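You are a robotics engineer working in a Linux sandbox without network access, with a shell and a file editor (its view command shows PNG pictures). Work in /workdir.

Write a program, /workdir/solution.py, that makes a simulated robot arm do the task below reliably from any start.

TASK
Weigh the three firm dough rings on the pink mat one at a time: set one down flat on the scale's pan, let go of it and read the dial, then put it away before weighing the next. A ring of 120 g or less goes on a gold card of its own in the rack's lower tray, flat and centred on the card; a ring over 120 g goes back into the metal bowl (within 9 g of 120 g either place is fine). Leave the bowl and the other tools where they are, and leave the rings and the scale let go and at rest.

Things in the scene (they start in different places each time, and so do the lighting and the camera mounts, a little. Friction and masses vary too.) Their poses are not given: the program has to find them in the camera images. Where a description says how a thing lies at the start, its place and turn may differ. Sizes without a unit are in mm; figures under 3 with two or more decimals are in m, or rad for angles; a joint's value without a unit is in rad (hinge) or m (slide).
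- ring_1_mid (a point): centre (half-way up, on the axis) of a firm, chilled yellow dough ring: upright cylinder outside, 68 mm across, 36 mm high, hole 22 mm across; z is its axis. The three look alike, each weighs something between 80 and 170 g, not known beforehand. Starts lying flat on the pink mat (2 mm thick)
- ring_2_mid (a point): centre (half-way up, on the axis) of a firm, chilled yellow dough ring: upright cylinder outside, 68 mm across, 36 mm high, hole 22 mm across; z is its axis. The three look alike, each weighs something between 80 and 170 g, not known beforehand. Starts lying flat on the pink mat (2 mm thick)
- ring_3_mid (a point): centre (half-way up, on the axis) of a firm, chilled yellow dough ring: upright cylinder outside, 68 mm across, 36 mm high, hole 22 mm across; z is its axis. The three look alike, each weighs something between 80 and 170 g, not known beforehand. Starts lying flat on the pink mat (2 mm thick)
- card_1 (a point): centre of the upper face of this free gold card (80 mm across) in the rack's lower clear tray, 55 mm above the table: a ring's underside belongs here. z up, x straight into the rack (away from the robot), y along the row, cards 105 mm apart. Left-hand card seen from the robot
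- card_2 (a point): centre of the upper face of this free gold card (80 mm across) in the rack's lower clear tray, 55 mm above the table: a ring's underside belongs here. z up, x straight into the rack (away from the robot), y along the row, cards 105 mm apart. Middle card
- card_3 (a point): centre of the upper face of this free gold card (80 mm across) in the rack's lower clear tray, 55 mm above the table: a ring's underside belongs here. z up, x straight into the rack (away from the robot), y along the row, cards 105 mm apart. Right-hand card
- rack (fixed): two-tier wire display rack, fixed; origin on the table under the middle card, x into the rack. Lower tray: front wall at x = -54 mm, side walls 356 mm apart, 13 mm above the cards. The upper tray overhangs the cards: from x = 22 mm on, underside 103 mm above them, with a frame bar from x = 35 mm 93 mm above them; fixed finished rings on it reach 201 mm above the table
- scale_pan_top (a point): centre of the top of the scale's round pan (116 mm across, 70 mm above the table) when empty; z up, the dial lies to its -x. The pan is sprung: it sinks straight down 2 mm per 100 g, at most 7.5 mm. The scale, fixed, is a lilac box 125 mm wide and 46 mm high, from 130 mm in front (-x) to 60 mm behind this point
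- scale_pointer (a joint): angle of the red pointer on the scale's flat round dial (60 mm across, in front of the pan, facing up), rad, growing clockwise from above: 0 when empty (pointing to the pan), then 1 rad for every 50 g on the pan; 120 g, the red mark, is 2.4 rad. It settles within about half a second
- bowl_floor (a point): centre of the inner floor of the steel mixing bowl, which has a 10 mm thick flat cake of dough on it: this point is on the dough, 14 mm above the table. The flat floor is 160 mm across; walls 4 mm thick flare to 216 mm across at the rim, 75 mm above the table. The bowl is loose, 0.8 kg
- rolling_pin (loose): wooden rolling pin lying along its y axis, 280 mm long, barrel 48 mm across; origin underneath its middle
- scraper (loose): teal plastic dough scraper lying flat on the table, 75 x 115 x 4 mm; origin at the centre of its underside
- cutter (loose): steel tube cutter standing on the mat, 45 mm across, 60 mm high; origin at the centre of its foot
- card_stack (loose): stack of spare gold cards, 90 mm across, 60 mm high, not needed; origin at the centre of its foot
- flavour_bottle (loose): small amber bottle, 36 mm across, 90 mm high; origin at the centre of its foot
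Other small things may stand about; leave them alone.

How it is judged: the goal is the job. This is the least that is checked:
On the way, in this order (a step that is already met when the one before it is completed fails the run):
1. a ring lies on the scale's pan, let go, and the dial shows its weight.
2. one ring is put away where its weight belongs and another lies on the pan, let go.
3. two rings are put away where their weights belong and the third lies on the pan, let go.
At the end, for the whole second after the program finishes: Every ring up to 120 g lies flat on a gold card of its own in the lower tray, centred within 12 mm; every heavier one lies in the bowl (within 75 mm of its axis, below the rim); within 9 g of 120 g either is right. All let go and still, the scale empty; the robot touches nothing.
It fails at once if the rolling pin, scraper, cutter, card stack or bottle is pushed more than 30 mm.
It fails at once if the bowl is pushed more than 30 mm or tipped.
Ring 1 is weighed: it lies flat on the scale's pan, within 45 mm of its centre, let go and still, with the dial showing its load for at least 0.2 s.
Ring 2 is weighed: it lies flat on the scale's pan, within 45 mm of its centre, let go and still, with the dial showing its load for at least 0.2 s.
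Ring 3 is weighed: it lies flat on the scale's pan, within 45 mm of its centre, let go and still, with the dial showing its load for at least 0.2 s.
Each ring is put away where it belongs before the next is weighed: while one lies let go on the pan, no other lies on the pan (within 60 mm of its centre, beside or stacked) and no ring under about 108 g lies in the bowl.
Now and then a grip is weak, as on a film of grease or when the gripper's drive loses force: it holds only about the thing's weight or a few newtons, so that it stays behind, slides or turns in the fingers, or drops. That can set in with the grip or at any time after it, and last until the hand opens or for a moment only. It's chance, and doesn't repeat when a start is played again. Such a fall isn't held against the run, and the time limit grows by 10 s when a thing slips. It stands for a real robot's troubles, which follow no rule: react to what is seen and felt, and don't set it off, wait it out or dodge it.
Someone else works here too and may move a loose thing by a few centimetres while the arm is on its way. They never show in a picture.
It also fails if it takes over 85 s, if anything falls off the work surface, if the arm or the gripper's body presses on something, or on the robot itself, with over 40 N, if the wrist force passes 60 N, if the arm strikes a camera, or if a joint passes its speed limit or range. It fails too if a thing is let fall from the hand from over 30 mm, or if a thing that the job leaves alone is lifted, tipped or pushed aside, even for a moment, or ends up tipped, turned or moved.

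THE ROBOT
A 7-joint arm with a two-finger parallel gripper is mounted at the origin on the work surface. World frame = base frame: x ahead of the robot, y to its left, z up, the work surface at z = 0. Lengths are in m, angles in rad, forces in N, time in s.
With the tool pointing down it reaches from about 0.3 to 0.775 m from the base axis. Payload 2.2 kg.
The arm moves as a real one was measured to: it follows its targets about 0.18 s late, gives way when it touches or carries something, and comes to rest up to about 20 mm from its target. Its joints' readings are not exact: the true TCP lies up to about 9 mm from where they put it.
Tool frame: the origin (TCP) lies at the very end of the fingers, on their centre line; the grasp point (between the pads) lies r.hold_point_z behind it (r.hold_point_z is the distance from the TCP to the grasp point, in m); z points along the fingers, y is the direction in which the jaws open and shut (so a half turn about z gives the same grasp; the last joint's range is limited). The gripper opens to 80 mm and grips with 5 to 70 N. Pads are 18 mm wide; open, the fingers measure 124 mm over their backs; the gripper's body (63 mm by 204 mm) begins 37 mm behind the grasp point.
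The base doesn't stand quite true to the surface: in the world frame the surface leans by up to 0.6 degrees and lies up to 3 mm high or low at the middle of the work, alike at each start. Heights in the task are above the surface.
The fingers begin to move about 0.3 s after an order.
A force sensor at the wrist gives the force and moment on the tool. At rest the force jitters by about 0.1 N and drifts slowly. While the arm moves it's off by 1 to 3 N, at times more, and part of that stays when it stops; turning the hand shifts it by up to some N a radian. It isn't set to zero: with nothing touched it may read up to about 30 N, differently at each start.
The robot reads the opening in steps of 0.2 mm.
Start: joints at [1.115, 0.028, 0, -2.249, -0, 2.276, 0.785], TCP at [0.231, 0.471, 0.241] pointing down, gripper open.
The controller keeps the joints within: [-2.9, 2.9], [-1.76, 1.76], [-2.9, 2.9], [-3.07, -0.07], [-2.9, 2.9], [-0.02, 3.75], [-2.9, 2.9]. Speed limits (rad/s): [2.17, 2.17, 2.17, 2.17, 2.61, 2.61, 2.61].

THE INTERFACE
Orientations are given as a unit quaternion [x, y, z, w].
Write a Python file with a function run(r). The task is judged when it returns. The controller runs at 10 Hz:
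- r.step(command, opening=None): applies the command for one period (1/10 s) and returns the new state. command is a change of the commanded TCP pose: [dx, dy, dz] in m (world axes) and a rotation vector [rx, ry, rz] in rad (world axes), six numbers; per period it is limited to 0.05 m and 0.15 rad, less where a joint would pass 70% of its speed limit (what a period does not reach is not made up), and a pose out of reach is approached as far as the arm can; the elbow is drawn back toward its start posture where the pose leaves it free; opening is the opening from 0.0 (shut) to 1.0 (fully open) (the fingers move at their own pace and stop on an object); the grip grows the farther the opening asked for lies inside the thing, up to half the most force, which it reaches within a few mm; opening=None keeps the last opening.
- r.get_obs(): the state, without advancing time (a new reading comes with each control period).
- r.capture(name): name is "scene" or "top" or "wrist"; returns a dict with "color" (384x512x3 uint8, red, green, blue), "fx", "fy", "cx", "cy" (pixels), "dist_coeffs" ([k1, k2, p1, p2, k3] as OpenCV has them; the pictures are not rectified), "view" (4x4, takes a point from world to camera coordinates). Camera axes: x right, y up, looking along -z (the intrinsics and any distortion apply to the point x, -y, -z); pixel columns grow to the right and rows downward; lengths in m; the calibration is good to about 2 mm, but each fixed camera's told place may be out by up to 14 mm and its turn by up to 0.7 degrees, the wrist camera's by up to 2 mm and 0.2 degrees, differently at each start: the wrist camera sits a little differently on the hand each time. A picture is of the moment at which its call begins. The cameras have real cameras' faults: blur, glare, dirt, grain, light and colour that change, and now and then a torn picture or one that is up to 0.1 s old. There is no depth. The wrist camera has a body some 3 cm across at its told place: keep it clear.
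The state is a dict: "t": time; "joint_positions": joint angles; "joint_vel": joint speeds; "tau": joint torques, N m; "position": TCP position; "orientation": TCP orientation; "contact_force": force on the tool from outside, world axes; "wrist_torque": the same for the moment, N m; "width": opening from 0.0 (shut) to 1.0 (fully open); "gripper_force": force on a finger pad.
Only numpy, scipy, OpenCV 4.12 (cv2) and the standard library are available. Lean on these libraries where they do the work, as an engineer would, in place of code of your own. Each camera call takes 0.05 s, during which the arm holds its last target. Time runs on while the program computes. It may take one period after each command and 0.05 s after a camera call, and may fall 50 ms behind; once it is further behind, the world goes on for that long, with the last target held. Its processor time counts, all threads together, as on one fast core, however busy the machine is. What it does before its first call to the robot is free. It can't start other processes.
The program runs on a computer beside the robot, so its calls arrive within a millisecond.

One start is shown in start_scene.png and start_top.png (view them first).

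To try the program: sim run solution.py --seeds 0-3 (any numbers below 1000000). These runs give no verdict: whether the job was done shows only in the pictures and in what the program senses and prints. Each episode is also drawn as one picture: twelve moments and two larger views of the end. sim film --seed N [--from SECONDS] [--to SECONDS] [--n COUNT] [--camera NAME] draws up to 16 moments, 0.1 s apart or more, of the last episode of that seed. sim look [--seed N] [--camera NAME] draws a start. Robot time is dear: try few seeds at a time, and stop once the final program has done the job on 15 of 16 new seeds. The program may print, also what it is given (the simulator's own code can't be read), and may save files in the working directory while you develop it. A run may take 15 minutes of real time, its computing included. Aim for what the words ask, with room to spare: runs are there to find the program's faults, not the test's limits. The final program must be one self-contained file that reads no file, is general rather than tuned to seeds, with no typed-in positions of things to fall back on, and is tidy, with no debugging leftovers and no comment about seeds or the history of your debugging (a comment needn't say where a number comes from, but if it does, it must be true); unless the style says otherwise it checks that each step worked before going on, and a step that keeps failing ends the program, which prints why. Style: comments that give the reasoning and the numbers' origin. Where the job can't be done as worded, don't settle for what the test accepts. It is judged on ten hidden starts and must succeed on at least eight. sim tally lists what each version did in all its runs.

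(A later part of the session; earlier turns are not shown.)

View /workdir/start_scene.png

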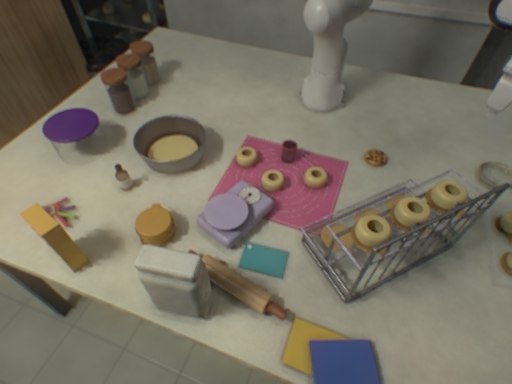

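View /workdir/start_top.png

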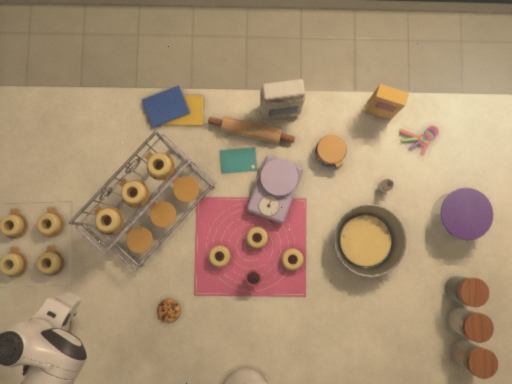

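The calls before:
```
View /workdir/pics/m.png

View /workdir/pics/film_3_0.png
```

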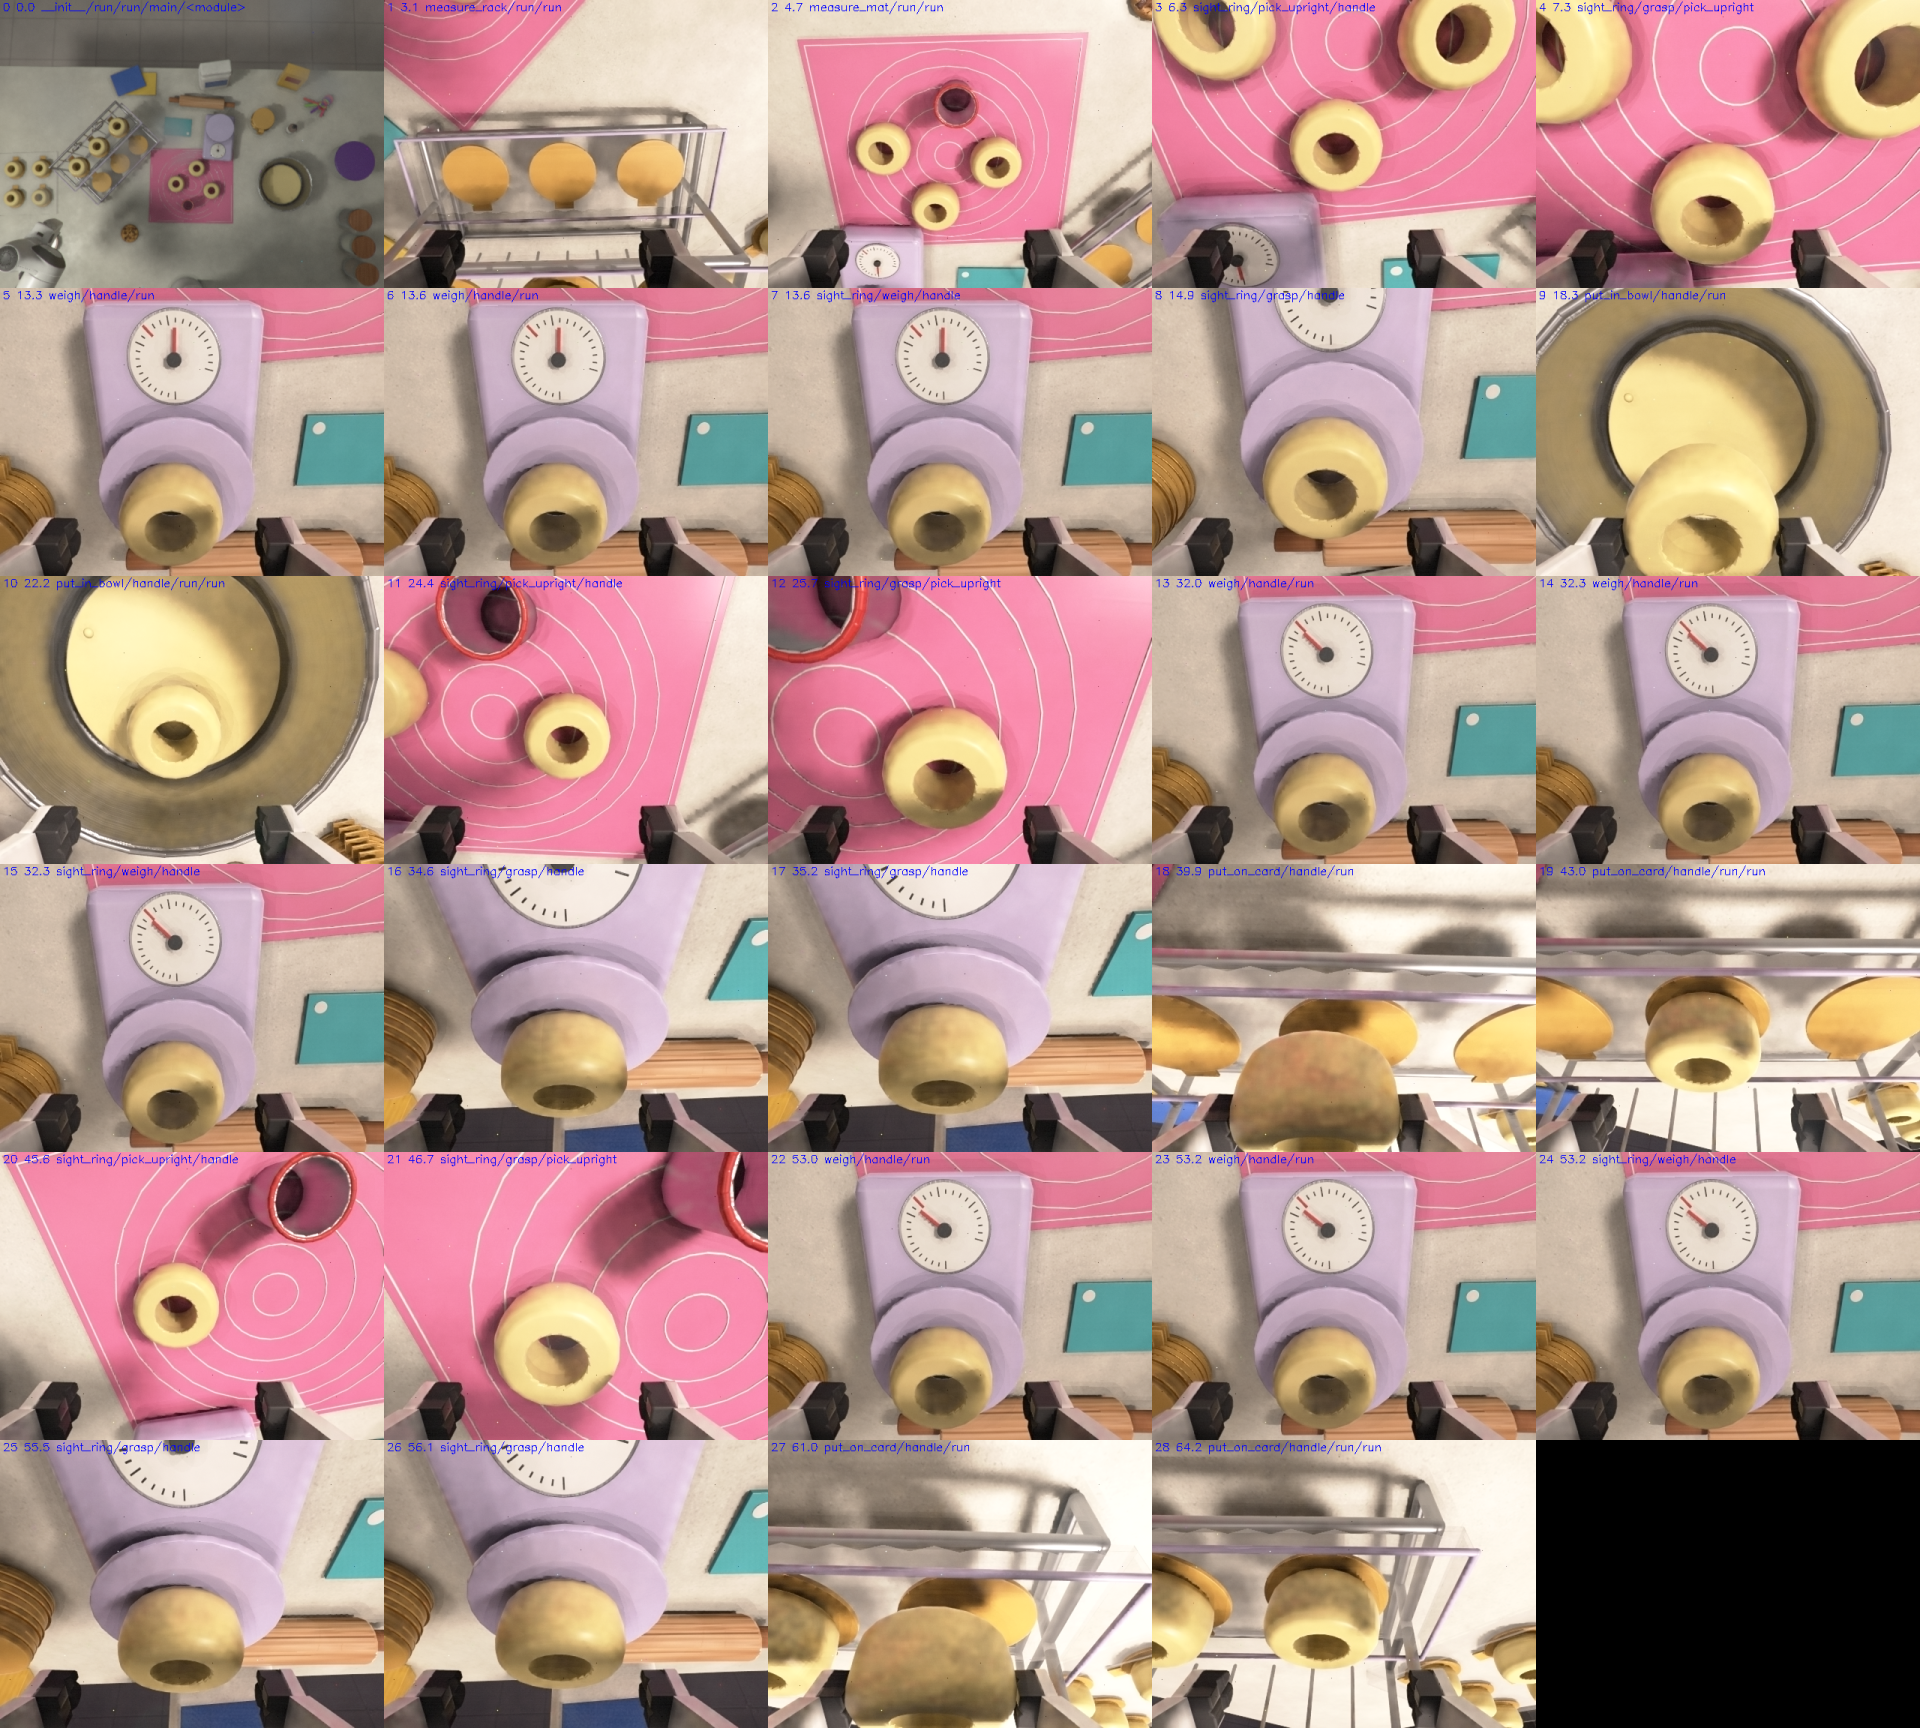

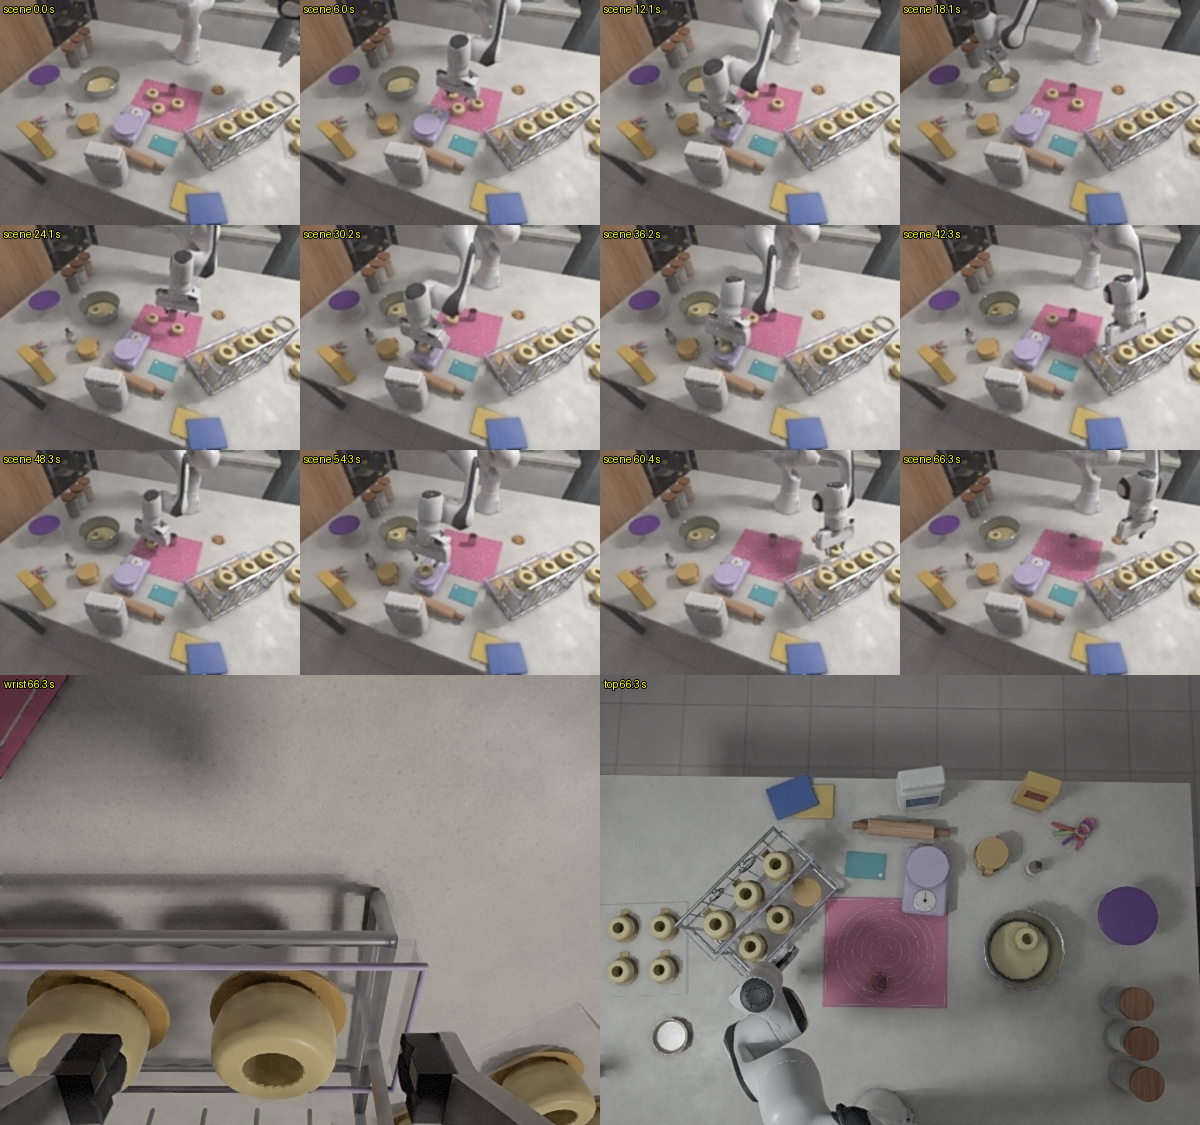

